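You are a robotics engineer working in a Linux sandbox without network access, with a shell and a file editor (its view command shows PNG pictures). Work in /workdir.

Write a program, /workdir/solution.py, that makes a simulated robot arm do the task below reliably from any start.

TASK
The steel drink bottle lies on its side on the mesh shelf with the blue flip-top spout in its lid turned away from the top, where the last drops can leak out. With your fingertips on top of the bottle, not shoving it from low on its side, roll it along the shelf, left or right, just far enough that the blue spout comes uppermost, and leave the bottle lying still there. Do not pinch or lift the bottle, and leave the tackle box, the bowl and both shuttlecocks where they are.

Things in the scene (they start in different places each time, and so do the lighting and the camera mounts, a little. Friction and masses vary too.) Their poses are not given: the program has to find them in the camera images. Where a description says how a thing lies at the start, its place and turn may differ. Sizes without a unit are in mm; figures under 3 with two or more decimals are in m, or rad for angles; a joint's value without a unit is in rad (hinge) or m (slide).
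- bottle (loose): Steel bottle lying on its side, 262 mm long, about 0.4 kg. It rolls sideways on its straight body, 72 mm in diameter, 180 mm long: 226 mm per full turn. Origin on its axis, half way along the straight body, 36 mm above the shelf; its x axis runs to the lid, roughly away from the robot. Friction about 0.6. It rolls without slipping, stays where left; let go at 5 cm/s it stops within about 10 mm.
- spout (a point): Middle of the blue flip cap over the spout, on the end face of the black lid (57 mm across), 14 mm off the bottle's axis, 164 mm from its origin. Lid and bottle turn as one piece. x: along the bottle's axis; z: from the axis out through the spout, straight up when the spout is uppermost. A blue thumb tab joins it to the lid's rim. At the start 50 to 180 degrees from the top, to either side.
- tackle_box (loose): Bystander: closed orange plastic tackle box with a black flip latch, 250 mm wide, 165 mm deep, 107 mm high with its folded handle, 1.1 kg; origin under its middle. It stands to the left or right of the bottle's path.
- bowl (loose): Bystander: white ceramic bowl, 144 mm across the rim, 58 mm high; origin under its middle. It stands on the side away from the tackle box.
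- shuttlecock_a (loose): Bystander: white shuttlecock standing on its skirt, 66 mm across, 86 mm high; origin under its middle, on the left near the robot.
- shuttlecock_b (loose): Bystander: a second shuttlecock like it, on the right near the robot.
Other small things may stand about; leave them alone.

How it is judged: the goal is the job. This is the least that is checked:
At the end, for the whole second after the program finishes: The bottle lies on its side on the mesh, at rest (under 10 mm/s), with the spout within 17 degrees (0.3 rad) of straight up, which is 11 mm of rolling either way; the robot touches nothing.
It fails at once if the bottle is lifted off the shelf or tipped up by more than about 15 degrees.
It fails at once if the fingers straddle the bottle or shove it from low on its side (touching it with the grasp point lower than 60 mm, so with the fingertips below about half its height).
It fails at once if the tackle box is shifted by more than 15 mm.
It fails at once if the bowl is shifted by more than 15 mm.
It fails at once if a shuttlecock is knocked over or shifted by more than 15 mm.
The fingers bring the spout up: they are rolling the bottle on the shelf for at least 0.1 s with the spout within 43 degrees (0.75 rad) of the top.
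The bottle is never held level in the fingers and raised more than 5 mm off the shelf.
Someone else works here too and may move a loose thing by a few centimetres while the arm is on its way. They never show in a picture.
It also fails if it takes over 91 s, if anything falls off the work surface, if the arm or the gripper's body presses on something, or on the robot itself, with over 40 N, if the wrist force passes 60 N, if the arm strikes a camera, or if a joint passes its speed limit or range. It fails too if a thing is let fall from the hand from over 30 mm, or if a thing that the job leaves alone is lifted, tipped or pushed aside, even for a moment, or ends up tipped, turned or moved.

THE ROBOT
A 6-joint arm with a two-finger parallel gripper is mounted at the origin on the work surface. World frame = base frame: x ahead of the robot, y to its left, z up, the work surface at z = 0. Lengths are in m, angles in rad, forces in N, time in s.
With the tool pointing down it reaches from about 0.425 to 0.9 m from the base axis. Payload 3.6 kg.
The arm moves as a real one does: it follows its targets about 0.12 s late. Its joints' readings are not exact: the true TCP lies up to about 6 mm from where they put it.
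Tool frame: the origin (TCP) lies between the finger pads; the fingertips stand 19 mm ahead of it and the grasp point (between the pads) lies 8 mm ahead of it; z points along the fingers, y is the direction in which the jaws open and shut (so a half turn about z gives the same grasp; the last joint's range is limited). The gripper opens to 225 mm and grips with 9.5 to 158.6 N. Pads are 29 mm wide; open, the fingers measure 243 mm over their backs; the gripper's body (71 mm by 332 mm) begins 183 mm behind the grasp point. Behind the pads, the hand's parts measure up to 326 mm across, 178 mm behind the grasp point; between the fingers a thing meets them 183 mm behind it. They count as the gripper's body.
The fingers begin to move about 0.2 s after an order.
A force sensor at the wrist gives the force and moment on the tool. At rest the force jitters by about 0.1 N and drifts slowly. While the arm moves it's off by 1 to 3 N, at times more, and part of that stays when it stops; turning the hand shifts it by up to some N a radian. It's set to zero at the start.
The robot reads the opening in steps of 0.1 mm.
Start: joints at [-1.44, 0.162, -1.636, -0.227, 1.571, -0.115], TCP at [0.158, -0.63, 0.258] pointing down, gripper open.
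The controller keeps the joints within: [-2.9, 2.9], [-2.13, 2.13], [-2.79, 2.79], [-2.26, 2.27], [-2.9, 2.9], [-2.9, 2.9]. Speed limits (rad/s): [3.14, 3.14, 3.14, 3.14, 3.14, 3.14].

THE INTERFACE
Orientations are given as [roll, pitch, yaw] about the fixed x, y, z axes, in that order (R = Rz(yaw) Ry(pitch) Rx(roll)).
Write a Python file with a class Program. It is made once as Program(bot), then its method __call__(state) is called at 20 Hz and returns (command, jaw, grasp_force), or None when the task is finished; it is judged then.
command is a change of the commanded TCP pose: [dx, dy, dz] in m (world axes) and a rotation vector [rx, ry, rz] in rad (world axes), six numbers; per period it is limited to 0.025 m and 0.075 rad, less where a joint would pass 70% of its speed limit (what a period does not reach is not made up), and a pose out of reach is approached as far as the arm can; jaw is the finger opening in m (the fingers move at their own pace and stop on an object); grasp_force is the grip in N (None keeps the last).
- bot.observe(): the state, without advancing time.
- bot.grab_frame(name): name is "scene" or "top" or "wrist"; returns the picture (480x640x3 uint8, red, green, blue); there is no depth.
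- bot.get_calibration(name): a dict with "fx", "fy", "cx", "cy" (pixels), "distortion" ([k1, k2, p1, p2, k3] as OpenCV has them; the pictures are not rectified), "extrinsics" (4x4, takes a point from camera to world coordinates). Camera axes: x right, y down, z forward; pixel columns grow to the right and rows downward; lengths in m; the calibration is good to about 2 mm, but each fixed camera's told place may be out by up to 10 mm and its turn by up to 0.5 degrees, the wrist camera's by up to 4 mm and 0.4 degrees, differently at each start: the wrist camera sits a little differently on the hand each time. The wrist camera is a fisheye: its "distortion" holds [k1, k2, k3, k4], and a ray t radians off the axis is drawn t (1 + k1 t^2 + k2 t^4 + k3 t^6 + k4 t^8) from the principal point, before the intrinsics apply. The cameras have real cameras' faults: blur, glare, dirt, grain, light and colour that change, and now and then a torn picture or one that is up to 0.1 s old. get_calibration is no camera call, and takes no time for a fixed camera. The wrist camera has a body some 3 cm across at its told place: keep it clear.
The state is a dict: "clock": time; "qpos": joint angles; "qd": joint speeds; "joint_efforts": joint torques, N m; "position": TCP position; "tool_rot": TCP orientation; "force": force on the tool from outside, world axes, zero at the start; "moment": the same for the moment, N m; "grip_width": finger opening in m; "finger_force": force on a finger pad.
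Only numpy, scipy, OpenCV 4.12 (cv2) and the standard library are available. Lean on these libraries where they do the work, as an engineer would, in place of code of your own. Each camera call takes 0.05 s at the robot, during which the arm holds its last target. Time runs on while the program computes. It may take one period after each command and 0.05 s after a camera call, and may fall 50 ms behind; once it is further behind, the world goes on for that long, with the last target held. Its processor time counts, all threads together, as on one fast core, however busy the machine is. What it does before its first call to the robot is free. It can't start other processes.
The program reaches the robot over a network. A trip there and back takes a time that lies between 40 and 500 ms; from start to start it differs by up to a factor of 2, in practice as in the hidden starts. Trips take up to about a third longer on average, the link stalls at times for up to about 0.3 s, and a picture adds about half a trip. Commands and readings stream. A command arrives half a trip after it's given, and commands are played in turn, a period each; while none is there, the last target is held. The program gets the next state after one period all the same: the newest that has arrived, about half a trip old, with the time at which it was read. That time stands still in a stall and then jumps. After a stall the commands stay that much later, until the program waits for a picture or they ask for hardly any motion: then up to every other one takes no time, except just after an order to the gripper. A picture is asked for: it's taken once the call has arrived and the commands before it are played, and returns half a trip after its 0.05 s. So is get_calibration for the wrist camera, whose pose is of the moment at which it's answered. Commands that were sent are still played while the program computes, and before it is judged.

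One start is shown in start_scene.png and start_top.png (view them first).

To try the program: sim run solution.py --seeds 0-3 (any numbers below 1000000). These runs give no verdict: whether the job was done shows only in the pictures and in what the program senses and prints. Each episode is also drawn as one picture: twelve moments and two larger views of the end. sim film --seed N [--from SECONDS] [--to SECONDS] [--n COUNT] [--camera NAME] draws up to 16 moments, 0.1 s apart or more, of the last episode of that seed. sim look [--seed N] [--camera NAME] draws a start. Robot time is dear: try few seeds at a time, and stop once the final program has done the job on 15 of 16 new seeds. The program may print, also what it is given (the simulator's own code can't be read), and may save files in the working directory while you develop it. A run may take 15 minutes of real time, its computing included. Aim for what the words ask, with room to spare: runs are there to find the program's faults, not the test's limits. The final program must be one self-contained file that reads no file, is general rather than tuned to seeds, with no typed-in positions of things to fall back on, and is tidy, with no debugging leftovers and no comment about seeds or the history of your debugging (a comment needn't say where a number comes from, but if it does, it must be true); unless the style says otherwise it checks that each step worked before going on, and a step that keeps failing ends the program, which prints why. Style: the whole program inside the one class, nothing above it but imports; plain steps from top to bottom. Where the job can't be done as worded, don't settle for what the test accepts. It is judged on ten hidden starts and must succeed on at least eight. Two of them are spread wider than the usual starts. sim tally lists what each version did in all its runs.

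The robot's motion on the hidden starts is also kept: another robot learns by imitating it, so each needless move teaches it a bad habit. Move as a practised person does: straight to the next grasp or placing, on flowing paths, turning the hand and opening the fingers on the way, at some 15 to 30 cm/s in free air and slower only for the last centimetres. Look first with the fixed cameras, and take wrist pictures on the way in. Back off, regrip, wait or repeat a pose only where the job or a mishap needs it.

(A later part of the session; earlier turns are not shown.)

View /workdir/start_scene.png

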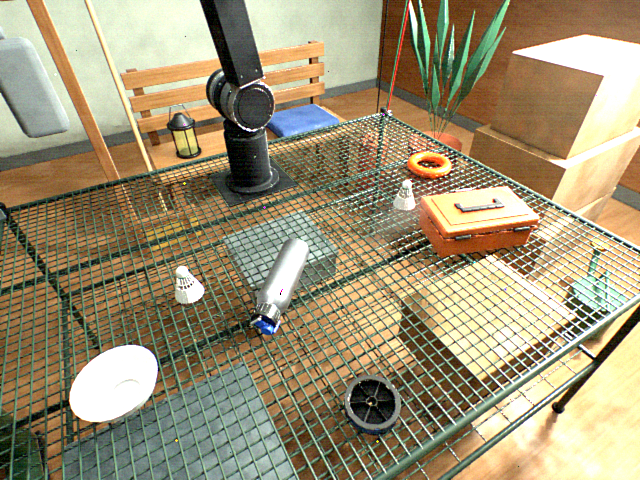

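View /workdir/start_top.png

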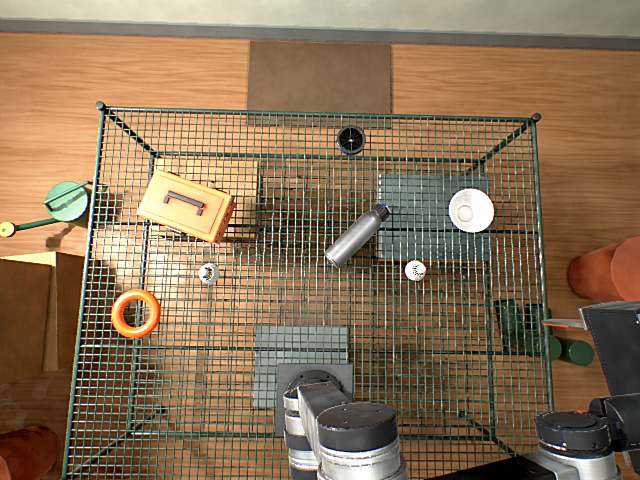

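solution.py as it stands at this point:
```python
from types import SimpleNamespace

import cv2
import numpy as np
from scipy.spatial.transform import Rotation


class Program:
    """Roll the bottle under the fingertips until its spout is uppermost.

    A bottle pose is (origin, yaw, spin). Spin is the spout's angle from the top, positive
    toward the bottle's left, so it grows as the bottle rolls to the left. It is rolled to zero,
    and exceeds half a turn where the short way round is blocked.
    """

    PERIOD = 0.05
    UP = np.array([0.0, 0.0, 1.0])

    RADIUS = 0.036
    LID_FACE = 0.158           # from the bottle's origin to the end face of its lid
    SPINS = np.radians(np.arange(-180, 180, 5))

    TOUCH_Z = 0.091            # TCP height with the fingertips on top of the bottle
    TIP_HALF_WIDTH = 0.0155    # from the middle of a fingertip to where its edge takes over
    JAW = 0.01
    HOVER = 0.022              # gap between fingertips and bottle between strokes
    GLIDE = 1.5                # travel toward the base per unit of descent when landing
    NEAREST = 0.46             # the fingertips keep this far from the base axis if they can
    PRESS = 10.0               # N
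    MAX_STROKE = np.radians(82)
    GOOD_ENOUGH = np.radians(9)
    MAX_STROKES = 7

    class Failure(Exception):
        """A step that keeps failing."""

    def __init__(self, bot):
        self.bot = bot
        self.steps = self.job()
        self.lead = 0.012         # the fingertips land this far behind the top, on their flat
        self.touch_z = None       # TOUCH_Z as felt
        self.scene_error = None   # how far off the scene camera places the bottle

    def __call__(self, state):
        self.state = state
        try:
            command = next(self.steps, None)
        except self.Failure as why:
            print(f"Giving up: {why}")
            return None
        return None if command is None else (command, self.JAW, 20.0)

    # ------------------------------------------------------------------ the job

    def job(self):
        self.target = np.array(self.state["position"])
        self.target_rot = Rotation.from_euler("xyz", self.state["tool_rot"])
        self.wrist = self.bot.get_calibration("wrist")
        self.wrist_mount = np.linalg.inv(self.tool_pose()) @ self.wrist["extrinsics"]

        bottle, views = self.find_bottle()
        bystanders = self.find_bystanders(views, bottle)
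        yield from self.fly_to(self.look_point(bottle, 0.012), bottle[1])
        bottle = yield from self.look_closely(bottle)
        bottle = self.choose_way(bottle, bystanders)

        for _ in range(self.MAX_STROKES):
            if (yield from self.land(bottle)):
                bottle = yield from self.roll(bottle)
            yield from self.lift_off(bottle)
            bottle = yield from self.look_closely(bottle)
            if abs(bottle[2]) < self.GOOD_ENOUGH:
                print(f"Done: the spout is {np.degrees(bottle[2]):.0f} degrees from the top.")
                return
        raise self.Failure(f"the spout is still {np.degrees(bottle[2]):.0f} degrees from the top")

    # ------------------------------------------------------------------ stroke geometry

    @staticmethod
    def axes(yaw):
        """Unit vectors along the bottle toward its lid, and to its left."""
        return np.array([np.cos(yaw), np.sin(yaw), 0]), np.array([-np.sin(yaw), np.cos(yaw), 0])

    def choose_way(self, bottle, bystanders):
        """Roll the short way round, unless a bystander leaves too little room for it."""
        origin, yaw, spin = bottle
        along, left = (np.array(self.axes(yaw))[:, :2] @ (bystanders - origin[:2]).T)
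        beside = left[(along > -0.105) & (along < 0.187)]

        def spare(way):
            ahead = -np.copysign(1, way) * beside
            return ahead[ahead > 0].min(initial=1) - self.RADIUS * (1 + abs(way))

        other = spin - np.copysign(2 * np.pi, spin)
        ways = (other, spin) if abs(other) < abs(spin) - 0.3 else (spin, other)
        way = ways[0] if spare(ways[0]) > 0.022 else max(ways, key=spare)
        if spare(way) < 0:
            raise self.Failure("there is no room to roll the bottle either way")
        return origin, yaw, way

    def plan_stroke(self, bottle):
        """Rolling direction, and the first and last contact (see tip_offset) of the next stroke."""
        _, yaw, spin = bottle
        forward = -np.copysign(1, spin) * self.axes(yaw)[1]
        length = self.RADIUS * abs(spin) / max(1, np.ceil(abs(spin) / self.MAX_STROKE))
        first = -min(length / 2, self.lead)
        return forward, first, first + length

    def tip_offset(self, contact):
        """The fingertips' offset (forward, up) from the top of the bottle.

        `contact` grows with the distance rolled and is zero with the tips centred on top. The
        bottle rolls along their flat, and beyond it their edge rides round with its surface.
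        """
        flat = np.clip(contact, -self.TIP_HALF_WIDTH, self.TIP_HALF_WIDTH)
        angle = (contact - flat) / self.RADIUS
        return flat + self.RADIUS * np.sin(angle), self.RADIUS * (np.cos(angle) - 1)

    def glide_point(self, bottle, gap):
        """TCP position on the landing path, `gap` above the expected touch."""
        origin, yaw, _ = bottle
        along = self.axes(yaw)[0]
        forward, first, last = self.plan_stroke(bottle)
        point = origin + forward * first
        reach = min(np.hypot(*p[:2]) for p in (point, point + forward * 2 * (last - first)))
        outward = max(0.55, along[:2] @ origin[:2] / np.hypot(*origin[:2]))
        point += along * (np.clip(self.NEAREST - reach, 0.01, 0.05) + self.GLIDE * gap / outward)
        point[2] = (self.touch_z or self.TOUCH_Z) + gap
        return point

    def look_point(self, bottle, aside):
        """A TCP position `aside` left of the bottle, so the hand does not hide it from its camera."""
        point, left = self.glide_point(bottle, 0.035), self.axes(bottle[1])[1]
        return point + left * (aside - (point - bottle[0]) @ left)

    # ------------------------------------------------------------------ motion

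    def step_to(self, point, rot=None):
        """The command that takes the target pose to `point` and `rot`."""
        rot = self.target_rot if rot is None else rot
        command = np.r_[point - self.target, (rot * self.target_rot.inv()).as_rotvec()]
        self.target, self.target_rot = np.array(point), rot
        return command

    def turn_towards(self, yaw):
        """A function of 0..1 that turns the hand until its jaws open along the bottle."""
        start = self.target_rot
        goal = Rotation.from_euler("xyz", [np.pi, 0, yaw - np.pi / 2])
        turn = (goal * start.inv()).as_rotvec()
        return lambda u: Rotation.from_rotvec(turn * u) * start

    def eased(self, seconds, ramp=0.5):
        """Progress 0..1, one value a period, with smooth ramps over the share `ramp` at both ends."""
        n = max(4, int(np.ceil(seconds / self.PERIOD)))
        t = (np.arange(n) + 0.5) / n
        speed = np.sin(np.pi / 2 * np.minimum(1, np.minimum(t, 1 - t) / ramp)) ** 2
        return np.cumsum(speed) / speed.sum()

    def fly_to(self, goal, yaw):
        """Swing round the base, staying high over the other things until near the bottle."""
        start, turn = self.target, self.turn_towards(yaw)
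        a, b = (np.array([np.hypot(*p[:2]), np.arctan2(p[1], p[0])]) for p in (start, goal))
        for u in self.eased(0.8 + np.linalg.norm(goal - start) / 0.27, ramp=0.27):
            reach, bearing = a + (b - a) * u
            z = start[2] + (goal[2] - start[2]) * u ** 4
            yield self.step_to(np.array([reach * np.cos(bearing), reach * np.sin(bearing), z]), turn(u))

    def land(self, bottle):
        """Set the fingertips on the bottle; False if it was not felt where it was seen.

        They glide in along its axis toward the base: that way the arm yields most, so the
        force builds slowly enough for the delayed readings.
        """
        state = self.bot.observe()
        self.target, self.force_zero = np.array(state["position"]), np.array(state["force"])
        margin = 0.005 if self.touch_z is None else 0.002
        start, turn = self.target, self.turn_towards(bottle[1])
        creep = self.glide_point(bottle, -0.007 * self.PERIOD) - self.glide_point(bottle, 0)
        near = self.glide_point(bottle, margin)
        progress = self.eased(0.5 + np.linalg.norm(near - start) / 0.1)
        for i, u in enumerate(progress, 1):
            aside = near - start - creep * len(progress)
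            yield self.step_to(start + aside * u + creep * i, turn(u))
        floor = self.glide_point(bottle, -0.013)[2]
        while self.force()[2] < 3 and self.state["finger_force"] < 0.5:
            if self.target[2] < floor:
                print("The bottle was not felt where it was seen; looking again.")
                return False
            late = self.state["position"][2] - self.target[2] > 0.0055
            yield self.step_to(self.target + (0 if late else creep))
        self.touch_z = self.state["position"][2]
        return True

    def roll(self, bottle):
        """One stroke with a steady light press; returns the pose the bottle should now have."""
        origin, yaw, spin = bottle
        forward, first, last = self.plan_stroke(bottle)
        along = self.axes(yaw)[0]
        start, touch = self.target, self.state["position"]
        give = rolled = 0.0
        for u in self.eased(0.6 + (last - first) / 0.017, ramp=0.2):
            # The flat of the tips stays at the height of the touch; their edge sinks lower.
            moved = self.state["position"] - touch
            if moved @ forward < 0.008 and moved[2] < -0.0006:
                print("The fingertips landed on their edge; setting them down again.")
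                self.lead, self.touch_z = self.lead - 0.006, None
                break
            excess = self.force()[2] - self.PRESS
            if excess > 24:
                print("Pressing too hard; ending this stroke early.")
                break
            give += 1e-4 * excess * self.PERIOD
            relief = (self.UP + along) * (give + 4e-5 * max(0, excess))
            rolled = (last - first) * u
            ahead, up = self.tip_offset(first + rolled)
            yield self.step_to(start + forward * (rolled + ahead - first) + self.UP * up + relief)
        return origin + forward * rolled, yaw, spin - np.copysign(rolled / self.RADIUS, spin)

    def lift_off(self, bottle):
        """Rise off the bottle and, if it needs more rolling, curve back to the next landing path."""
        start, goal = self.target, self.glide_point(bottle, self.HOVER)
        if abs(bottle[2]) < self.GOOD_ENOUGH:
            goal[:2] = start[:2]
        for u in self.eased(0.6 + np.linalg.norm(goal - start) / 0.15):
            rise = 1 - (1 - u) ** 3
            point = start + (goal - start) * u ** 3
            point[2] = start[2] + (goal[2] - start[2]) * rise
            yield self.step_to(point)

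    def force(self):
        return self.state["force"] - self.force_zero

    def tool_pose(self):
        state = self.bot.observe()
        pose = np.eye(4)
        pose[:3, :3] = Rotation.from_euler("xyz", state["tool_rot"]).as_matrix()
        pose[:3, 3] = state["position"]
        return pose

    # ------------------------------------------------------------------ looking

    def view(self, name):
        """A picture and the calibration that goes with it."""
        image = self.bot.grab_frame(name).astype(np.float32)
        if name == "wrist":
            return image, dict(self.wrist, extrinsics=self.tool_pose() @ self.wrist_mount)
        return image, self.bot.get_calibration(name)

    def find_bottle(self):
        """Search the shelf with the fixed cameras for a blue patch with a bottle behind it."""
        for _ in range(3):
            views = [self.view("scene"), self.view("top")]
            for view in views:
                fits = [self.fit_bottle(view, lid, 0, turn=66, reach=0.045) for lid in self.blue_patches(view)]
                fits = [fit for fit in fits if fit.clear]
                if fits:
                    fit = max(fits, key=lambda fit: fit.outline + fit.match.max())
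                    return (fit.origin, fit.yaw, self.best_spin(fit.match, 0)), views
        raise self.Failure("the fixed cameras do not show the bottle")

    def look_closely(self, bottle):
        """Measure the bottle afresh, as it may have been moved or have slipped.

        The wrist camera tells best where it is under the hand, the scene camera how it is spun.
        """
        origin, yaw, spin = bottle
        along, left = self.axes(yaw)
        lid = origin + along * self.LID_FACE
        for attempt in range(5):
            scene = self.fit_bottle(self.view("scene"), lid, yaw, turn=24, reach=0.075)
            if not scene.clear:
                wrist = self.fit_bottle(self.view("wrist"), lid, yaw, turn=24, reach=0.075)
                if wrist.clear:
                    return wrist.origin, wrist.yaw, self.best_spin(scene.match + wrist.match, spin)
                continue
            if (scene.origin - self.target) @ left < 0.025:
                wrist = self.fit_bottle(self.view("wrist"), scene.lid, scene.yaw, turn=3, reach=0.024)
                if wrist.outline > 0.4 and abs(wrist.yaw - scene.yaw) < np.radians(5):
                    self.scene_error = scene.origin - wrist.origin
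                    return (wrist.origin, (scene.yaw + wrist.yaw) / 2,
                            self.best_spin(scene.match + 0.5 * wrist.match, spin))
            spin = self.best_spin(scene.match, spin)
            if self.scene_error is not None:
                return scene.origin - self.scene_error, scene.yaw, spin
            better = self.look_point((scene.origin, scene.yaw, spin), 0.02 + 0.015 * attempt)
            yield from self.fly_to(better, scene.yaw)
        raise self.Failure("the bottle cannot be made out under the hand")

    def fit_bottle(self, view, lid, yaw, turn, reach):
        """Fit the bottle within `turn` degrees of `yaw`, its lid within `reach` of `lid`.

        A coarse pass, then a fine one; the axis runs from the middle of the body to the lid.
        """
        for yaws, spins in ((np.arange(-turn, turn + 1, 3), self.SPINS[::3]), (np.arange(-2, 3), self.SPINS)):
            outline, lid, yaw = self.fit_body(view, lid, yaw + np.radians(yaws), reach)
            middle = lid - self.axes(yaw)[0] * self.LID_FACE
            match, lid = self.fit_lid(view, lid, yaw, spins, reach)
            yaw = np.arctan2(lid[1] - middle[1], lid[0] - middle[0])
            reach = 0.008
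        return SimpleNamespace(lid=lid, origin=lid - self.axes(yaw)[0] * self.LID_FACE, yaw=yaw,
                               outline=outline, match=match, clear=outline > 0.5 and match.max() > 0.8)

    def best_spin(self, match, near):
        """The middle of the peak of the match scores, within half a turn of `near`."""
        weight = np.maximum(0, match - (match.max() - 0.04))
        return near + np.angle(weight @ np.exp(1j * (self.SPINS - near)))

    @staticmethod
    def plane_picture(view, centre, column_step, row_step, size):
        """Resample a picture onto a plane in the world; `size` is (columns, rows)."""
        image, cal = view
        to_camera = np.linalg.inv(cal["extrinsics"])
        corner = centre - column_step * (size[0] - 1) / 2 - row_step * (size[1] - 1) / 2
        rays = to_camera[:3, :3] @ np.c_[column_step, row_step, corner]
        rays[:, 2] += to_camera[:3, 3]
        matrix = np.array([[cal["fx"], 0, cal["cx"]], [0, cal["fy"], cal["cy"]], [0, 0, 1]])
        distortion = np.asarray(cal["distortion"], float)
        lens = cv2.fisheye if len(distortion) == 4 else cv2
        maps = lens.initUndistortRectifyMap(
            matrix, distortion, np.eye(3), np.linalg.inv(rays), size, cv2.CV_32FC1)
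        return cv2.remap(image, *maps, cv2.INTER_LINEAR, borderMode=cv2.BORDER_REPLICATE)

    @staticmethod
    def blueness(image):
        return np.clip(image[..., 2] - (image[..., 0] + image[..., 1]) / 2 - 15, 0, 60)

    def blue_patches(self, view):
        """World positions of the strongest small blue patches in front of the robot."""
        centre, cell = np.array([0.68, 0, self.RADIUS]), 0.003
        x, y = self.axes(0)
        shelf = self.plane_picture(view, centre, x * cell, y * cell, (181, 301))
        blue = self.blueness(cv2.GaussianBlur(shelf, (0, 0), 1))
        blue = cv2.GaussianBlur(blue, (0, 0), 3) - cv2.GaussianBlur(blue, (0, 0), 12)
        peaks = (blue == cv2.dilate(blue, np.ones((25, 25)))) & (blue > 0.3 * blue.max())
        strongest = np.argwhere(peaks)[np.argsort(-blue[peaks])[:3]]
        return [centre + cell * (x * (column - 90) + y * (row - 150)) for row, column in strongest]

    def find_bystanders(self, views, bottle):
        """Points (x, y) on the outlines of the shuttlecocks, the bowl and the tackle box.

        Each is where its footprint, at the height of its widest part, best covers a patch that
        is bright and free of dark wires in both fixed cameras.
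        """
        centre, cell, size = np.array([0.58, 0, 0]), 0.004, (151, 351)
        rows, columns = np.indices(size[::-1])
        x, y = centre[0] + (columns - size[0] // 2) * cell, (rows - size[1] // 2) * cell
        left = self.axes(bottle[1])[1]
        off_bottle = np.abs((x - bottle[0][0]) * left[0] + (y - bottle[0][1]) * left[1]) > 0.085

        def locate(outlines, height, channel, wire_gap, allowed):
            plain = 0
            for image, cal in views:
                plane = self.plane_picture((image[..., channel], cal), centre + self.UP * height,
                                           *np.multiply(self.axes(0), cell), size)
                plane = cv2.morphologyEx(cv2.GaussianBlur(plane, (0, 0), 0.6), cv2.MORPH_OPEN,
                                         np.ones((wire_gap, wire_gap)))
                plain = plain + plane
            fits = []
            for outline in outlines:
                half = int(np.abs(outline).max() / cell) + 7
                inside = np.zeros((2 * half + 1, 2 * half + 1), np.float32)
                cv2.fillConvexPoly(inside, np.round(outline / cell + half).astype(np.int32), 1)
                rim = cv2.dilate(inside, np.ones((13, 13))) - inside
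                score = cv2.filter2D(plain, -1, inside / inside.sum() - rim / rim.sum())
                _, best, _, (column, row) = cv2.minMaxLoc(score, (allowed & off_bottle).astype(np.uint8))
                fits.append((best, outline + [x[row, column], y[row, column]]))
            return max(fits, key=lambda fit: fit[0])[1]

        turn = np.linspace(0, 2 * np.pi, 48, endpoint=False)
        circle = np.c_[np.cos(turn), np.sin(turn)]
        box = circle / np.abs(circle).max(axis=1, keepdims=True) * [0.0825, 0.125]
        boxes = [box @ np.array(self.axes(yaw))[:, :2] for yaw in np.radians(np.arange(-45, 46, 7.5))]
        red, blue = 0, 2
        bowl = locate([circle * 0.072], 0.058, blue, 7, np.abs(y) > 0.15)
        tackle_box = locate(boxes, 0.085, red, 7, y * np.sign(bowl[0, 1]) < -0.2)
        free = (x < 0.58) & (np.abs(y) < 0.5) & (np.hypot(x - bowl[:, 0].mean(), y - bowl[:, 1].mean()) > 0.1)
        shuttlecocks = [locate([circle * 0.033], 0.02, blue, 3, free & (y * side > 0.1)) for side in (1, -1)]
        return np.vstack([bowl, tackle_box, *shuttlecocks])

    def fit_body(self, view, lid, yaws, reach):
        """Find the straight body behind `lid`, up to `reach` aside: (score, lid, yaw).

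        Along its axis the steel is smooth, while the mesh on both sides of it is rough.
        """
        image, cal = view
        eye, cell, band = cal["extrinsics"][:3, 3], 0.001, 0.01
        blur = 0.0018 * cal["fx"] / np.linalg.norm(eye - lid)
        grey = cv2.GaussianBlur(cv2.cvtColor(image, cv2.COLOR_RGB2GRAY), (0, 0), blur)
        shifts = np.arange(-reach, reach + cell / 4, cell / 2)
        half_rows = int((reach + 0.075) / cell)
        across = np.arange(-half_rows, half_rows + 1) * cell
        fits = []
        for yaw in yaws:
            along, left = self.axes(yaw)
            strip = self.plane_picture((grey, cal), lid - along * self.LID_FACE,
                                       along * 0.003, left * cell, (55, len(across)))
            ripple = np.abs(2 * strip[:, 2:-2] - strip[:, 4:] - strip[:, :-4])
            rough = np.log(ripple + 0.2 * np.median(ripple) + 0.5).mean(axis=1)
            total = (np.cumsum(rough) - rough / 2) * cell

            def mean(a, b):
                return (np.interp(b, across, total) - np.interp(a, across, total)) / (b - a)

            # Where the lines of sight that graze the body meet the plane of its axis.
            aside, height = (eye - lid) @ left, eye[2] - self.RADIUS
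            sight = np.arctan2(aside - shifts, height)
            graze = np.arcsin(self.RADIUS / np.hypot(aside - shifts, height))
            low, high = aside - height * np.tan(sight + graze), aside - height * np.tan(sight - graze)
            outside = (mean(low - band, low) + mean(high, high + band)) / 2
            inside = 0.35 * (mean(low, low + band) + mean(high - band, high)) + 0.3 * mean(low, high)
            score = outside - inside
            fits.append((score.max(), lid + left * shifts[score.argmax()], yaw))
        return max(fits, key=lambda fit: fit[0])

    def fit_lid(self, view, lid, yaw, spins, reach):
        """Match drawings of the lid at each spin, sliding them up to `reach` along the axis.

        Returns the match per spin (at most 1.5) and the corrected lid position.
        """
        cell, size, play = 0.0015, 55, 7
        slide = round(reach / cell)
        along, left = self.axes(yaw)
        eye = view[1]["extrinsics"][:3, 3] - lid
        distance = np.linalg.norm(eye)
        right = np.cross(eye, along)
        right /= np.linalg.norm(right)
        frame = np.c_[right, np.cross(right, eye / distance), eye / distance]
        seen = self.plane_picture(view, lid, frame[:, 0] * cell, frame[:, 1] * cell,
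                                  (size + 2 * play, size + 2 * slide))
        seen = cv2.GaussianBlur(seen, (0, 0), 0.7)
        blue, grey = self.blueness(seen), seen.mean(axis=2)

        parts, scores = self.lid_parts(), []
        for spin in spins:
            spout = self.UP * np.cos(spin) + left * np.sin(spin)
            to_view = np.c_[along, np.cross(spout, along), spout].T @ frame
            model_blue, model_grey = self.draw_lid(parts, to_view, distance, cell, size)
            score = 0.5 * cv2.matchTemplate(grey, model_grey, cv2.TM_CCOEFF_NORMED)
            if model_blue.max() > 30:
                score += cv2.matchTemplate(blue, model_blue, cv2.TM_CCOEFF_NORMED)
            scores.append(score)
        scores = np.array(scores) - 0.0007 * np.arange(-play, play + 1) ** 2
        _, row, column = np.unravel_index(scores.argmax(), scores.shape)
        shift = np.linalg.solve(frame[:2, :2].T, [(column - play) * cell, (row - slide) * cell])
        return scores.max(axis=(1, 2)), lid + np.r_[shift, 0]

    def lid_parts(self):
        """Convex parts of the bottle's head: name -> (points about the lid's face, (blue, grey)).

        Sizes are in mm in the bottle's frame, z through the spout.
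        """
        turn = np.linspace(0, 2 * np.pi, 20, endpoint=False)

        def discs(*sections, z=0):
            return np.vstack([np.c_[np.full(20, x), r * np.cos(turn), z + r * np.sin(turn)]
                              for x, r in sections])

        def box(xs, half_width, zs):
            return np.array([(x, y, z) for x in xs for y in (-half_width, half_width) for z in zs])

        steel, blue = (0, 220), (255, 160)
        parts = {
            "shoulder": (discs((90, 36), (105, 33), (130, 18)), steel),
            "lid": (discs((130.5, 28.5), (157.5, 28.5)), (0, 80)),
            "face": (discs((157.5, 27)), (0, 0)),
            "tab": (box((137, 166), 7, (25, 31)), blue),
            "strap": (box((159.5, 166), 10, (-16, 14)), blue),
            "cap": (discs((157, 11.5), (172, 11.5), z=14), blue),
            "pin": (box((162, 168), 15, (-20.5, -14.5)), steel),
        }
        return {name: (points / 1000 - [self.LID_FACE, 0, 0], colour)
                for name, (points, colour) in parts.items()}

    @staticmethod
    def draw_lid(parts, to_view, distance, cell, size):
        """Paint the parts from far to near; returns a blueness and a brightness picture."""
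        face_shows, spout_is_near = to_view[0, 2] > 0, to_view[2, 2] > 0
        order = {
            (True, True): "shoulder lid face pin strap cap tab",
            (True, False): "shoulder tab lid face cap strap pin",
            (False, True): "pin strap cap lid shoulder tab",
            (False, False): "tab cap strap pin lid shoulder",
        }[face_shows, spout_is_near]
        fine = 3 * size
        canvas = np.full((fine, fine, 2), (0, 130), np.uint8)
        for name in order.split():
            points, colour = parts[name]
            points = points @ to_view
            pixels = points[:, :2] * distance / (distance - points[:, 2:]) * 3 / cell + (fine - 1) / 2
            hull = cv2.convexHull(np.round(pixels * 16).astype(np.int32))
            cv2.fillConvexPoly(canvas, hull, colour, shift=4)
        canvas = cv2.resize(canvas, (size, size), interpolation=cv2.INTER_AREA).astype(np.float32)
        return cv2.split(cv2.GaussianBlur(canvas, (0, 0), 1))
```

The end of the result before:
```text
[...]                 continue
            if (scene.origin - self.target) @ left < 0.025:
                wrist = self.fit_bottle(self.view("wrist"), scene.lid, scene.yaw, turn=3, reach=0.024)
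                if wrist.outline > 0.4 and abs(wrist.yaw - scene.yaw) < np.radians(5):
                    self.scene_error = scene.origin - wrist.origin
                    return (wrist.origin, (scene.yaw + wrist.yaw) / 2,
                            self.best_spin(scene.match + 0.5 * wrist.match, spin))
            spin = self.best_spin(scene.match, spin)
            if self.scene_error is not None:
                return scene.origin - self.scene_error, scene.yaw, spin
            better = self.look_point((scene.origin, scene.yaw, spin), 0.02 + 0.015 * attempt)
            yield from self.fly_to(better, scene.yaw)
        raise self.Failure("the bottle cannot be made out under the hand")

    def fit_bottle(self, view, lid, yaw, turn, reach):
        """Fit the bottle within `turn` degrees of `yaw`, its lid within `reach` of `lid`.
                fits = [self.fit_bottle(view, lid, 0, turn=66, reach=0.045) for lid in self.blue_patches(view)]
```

```bash
cd /workdir; python3 - <<'E'
s=open('solution.py').read()
def rep(a,b):
    global s
    assert s.count(a)==1,a
    s=s.replace(a,b)
def between(a,b,new):
    global s
    i=s.index(a);j=s.index(b,i);s=s[:i]+new+s[j:]
between("        other = spin -","        if spare(way) < 0",'''        short, long = sorted((spin, spin - np.copysign(2 * np.pi, spin)), key=abs)
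        way = short if spare(short) > 0.022 else max(short, long, key=spare)
''')
rep("along, left = (np.array(self.axes(yaw))[:, :2] @ (bystanders - origin[:2]).T)","along, left = np.array(self.axes(yaw))[:, :2] @ (bystanders - origin[:2]).T")
rep("along < 0.187)]","along < 0.187)]   # the bottle's length, and 15 mm at each end")
between("        progress = self.eased(0.5 +","    def roll",'''        progress = self.eased(0.5 + np.linalg.norm(near - start) / 0.1)
        rest = near - start - creep * len(progress)
        for i, u in enumerate(progress, 1):
            yield self.step_to(start + rest * u + creep * i, turn(u))

        floor = self.glide_point(bottle, -0.013)[2]
        for _ in range(int(5 / self.PERIOD)):
            if self.force()[2] > 3 or self.state["finger_force"] > 0.5:
                self.touch_z = self.state["position"][2]
                return True
            # Never get far ahead of the readings: they stand still when the link stalls.
            wait = self.target[2] < max(floor, self.state["position"][2] - 0.0055)
            if wait and self.state["position"][2] < floor + 0.002:
                break
            yield self.step_to(self.target + (0 if wait else creep))
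        print("The bottle was not felt where it was seen; looking again.")
        return False

''')
rep('''                fits = [self.fit_bottle(view, lid, 0, turn=66, reach=0.045) for lid in self.blue_patches(view)]
''','''                lids = self.blue_patches(view)
                fits = [self.fit_bottle(view, lid, 0, turn=66, reach=0.045) for lid in lids]
''')
rep('''        for attempt in range(5):
''','''        expected = 0.06 * np.cos(self.SPINS - spin)   # settles near ties between distant spins
        for attempt in range(5):
''')
rep("self.best_spin(scene.match + wrist.match, spin)","self.best_spin(expected + wrist.match, spin)")
rep("self.best_spin(scene.match + 0.5 * wrist.match, spin)","self.best_spin(expected + scene.match + 0.5 * wrist.match, spin)")
rep("spin = self.best_spin(scene.match, spin)","spin = self.best_spin(expected + scene.match, spin)")
open('solution.py','w').write(s)
E
sim run solution.py --seeds 100-105
```

```text
seed 100: ran (12.95 s, 0.65 s of it while the program computed)
  peaks (forces smoothed over 0.04 s; joint_speed as a share of its limit): {'wrist_N': 17.06, 'joint_speed': 0.25}
  printed:
    Done: the spout is 3 degrees from the top.
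seed 101: ran (21.27 s, 0.87 s of it while the program computed)
  peaks (forces smoothed over 0.04 s; joint_speed as a share of its limit): {'wrist_N': 15.03, 'joint_speed': 0.16}
  printed:
    Done: the spout is -1 degrees from the top.
seed 102: ran (19.67 s, 0.77 s of it while the program computed)
  peaks (forces smoothed over 0.04 s; joint_speed as a share of its limit): {'wrist_N': 15.03, 'joint_speed': 0.16}; upsets: ['bottle was moved 26 mm at 3.6 s']
  printed:
    Done: the spout is -2 degrees from the top.
seed 103: ran (17.51 s, 0.88 s of it while the program computed)
  peaks (forces smoothed over 0.04 s; joint_speed as a share of its limit): {'wrist_N': 18.2, 'joint_speed': 0.23}; upsets: ['bottle was moved 18 mm at 3.0 s']
  printed:
    Done: the spout is -3 degrees from the top.
seed 104: ran (21.93 s, 0.82 s of it while the program computed)
  peaks (forces smoothed over 0.04 s; joint_speed as a share of its limit): {'wrist_N': 13.05, 'joint_speed': 0.17}
  printed:
    Done: the spout is -2 degrees from the top.
seed 105: ran (21.62 s, 0.81 s of it while the program computed)
  peaks (forces smoothed over 0.04 s; joint_speed as a share of its limit): {'wrist_N': 15.85, 'joint_speed': 0.18}; upsets: ['bottle was moved 29 mm at 4.3 s']
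  printed:
    Done: the spout is -5 degrees from the top.
seed 100 drawn, picture: /workdir/pics/film_41_100.png
seed 101 drawn, picture: /workdir/pics/film_41_101.png
seed 102 drawn, picture: /workdir/pics/film_41_102.png
seed 103 drawn, picture: /workdir/pics/film_41_103.png
seed 104 drawn, picture: /workdir/pics/film_41_104.png
seed 105 drawn, picture: /workdir/pics/film_41_105.png
6 run
```

```bash
cd /workdir; cat > ends.py <<'E'
import cv2,sys,numpy as np
a=[]
for f in sys.argv[1:]:
    im=cv2.imread(f);w=cv2.resize(im[840:950,220:380],None,fx=3,fy=3,interpolation=cv2.INTER_CUBIC);t=cv2.resize(im[800:965,780:1020],None,fx=2,fy=2,interpolation=cv2.INTER_CUBIC)
    x=np.hstack([w,t]);cv2.putText(x,f.split('_')[-1],(5,25),0,.8,(0,0,255),2);a.append(x)
if len(a)%2:a.append(a[0]*0)
cv2.imwrite('s.png',np.vstack([np.hstack(a[i:i+2]) for i in range(0,len(a),2)]))
E
python3 ends.py pics/film_41_10*.png; sim film --seed 100 --from 4 --to 12 --n 16
```

View /workdir/s.png

```text
picture: /workdir/pics/part_0_100.png
```

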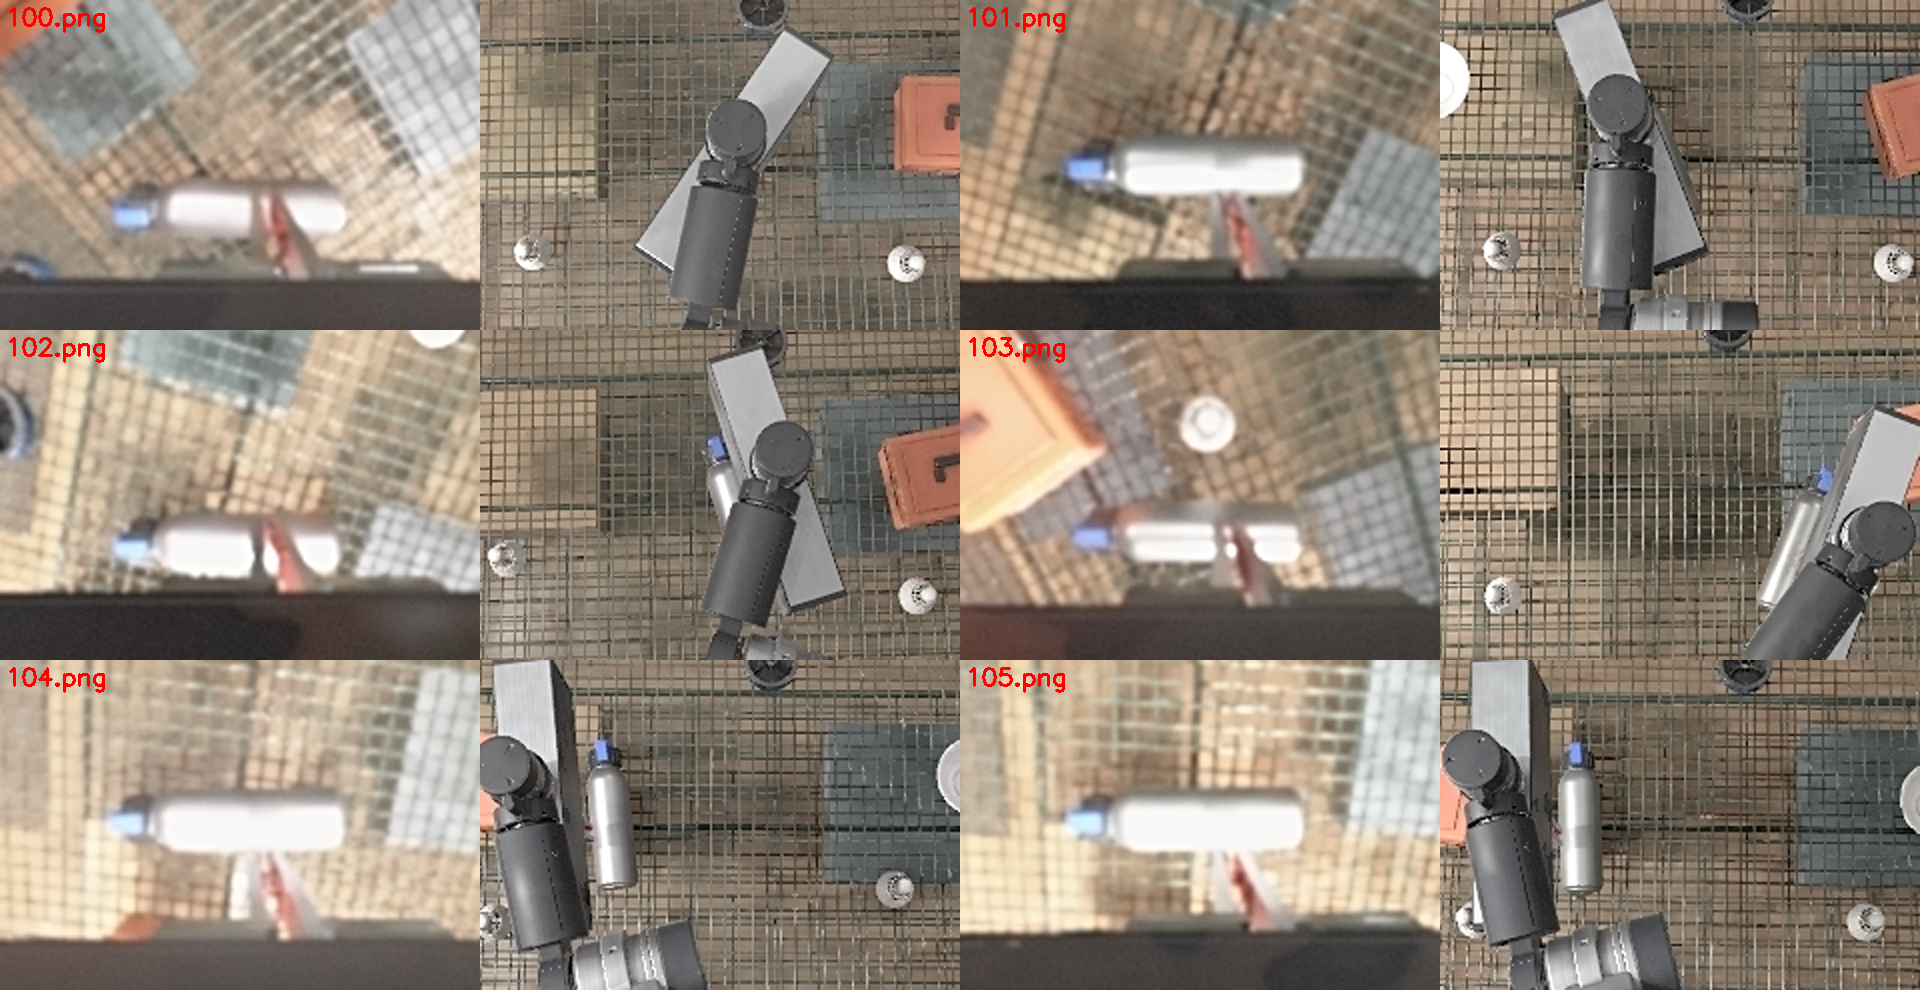

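View /workdir/pics/part_0_100.png

```bash
cd /workdir; sim run solution.py --seeds 106-110; sim run solution.py --seeds 111-115
```

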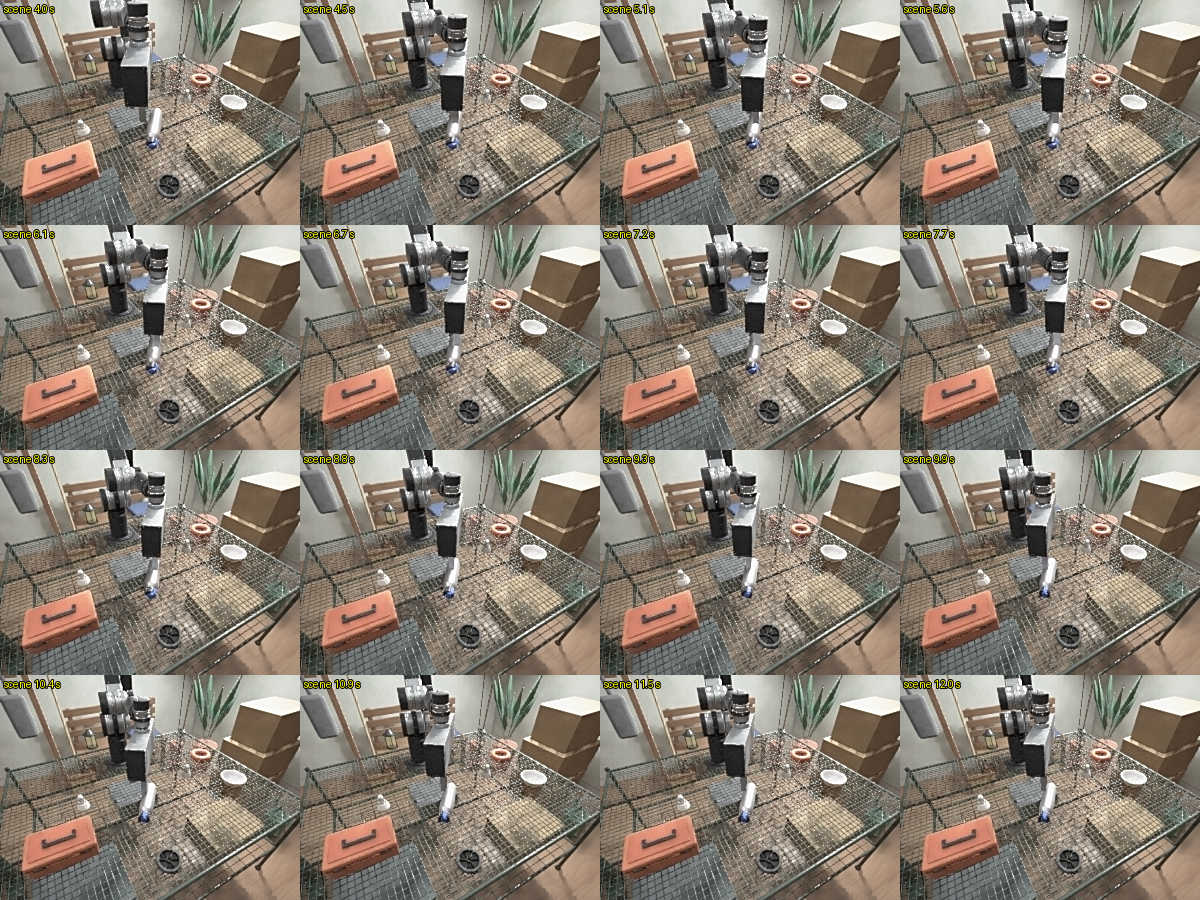

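```text
seed 106: ran (12.45 s, 0.53 s of it while the program computed)
  peaks (forces smoothed over 0.04 s; joint_speed as a share of its limit): {'wrist_N': 15.14, 'joint_speed': 0.15}
  printed:
    Done: the spout is 3 degrees from the top.
seed 107: ran (25.17 s, 1.06 s of it while the program computed)
  peaks (forces smoothed over 0.04 s; joint_speed as a share of its limit): {'wrist_N': 16.28, 'joint_speed': 0.21}
  printed:
    Done: the spout is -1 degrees from the top.
seed 108: ran (19.77 s, 0.81 s of it while the program computed)
  peaks (forces smoothed over 0.04 s; joint_speed as a share of its limit): {'wrist_N': 17.04, 'joint_speed': 0.2}; upsets: ['bottle was moved 27 mm at 4.0 s']
  printed:
    Done: the spout is -1 degrees from the top.
seed 109: ran (25.88 s, 0.96 s of it while the program computed)
  peaks (forces smoothed over 0.04 s; joint_speed as a share of its limit): {'wrist_N': 16.14, 'joint_speed': 0.17}
  printed:
    Done: the spout is 0 degrees from the top.
seed 110: ran (20.96 s, 0.84 s of it while the program computed)
  peaks (forces smoothed over 0.04 s; joint_speed as a share of its limit): {'wrist_N': 14.59, 'joint_speed': 0.24}
  printed:
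    Done: the spout is -1 degrees from the top.
seed 106 drawn, picture: /workdir/pics/film_46_106.png
seed 107 drawn, picture: /workdir/pics/film_46_107.png
seed 108 drawn, picture: /workdir/pics/film_46_108.png
seed 109 drawn, picture: /workdir/pics/film_46_109.png
seed 110 drawn, picture: /workdir/pics/film_46_110.png
5 run
seed 111: ran (32.82 s, 1.27 s of it while the program computed)
  peaks (forces smoothed over 0.04 s; joint_speed as a share of its limit): {'wrist_N': 16.17, 'joint_speed': 0.22}
  printed:
    Done: the spout is -1 degrees from the top.
seed 112: ran (14.02 s, 0.63 s of it while the program computed)
  peaks (forces smoothed over 0.04 s; joint_speed as a share of its limit): {'wrist_N': 14.06, 'joint_speed': 0.22}
  printed:
    Done: the spout is 1 degrees from the top.
seed 113: ran (25.48 s, 1.04 s of it while the program computed)
  peaks (forces smoothed over 0.04 s; joint_speed as a share of its limit): {'wrist_N': 25.02, 'joint_speed': 0.15}
  printed:
    Done: the spout is -7 degrees from the top.
seed 114: ran (21.16 s, 0.75 s of it while the program computed)
  peaks (forces smoothed over 0.04 s; joint_speed as a share of its limit): {'wrist_N': 15.25, 'joint_speed': 0.15}
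  printed:
    Done: the spout is 8 degrees from the top.
seed 115: ran (14.35 s, 0.62 s of it while the program computed)
  peaks (forces smoothed over 0.04 s; joint_speed as a share of its limit): {'wrist_N': 19.12, 'joint_speed': 0.21}
  printed:
    Done: the spout is -1 degrees from the top.
seed 111 drawn, picture: /workdir/pics/film_51_111.png
seed 112 drawn, picture: /workdir/pics/film_51_112.png
seed 113 drawn, picture: /workdir/pics/film_51_113.png
seed 114 drawn, picture: /workdir/pics/film_51_114.png
seed 115 drawn, picture: /workdir/pics/film_51_115.png
5 run
```

```bash
cd /workdir; python3 ends.py pics/film_46_1*.png pics/film_51_1*.png; sim tally
```

View /workdir/s.png

View /workdir/pics/film_51_111.png

```text
version 1, cap.py: 20 runs, on seeds 0-15,31-32,41,52; peak wrist force 0 N, highest fall 0 mm, largest shift of a thing to be left alone 0 mm
version 2, ex1.py: 1 runs, on seeds 1; peak wrist force 60 N, highest fall 0 mm, largest shift of a thing to be left alone 0 mm
version 3, ex1.py: 1 runs, on seeds 1; peak wrist force 45 N, highest fall 0 mm, largest shift of a thing to be left alone 0 mm
version 4, dev.py: 1 runs, on seeds 1; peak wrist force 19 N, highest fall 0 mm, largest shift of a thing to be left alone 0 mm
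version 5, dev.py: 4 runs, on seeds 0,9,52-53; peak wrist force 23 N, highest fall 0 mm, largest shift of a thing to be left alone 0 mm
version 6, dev.py: 5 runs, on seeds 7,9,31-32,52; peak wrist force 60 N, highest fall 0 mm, largest shift of a thing to be left alone 0 mm
version 7, dev.py: 3 runs, on seeds 31-32,52; peak wrist force 24 N, highest fall 0 mm, largest shift of a thing to be left alone 0 mm
version 8, solution.py as it stands: 16 runs, on seeds 100-115; peak wrist force 25 N, highest fall 0 mm, largest shift of a thing to be left alone 0 mm
```

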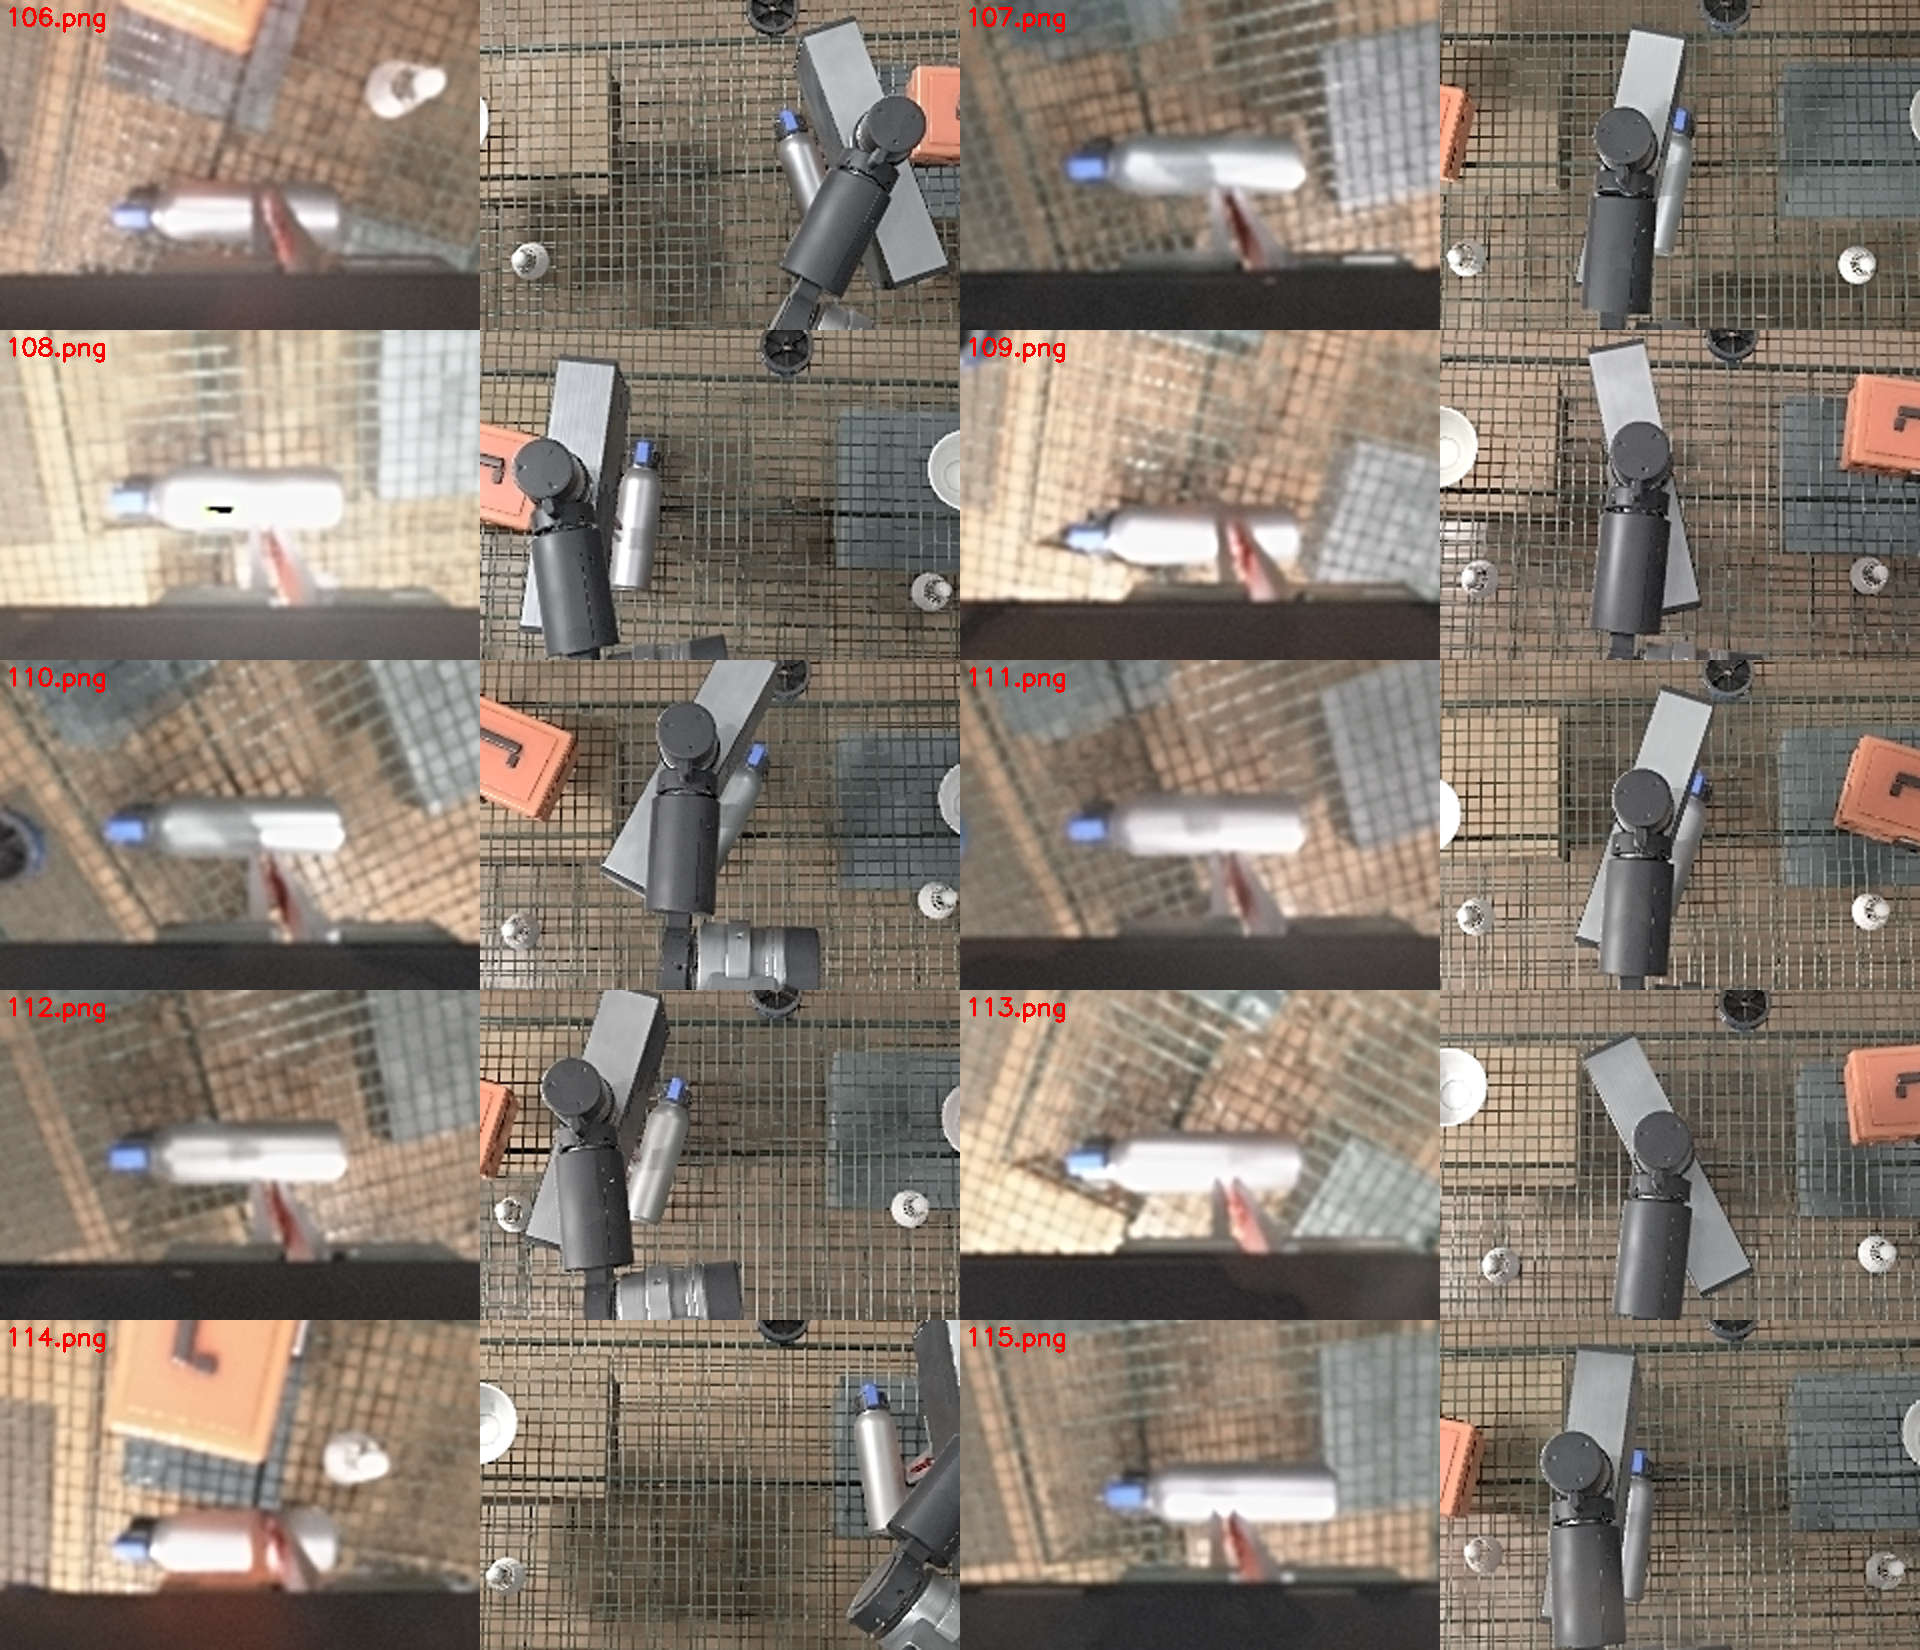

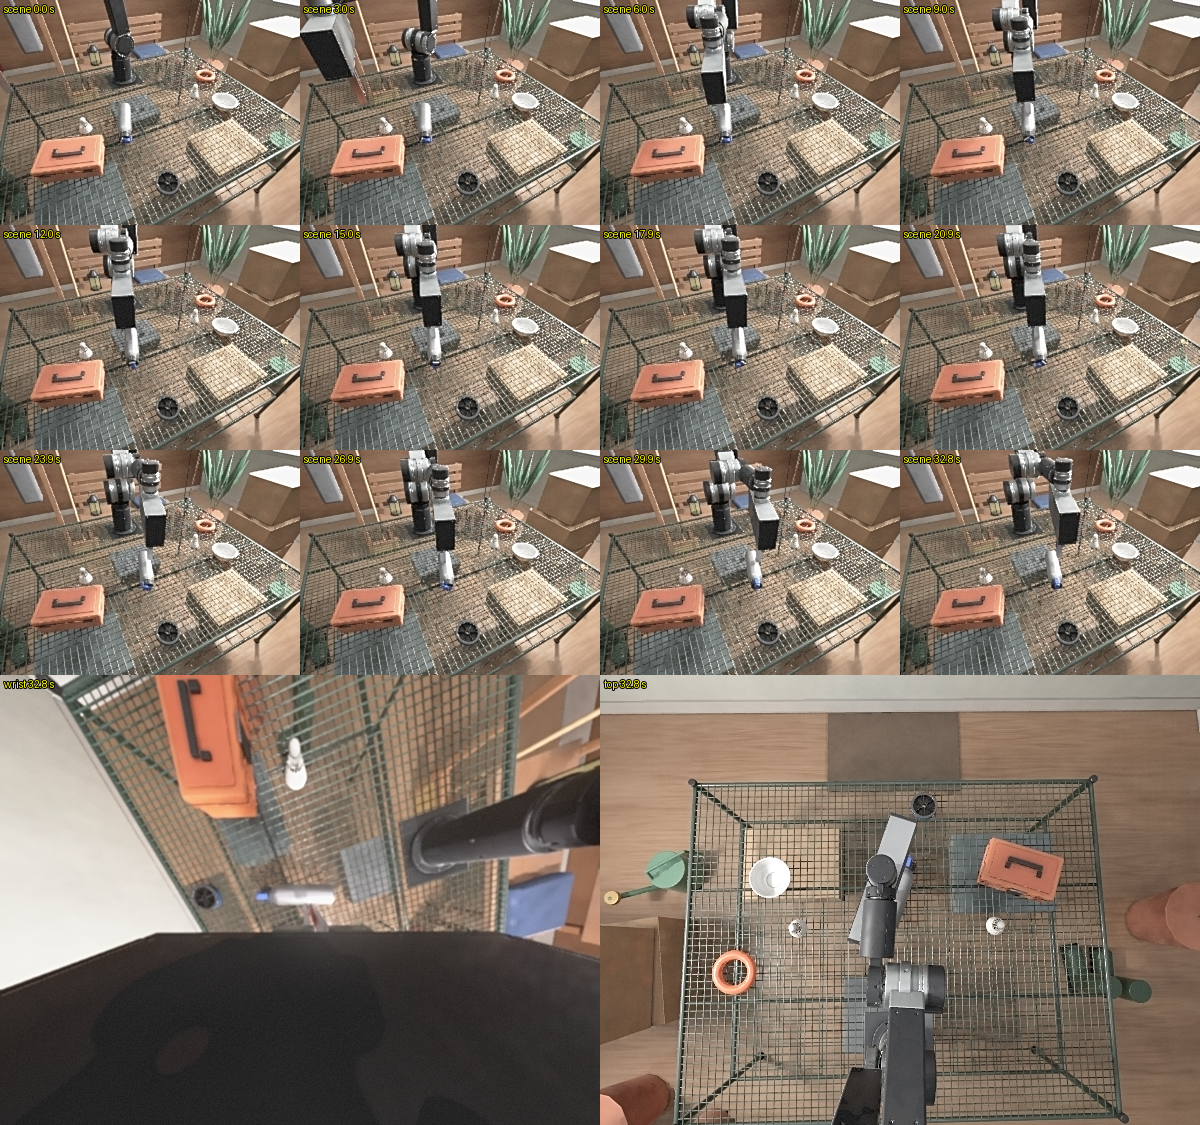

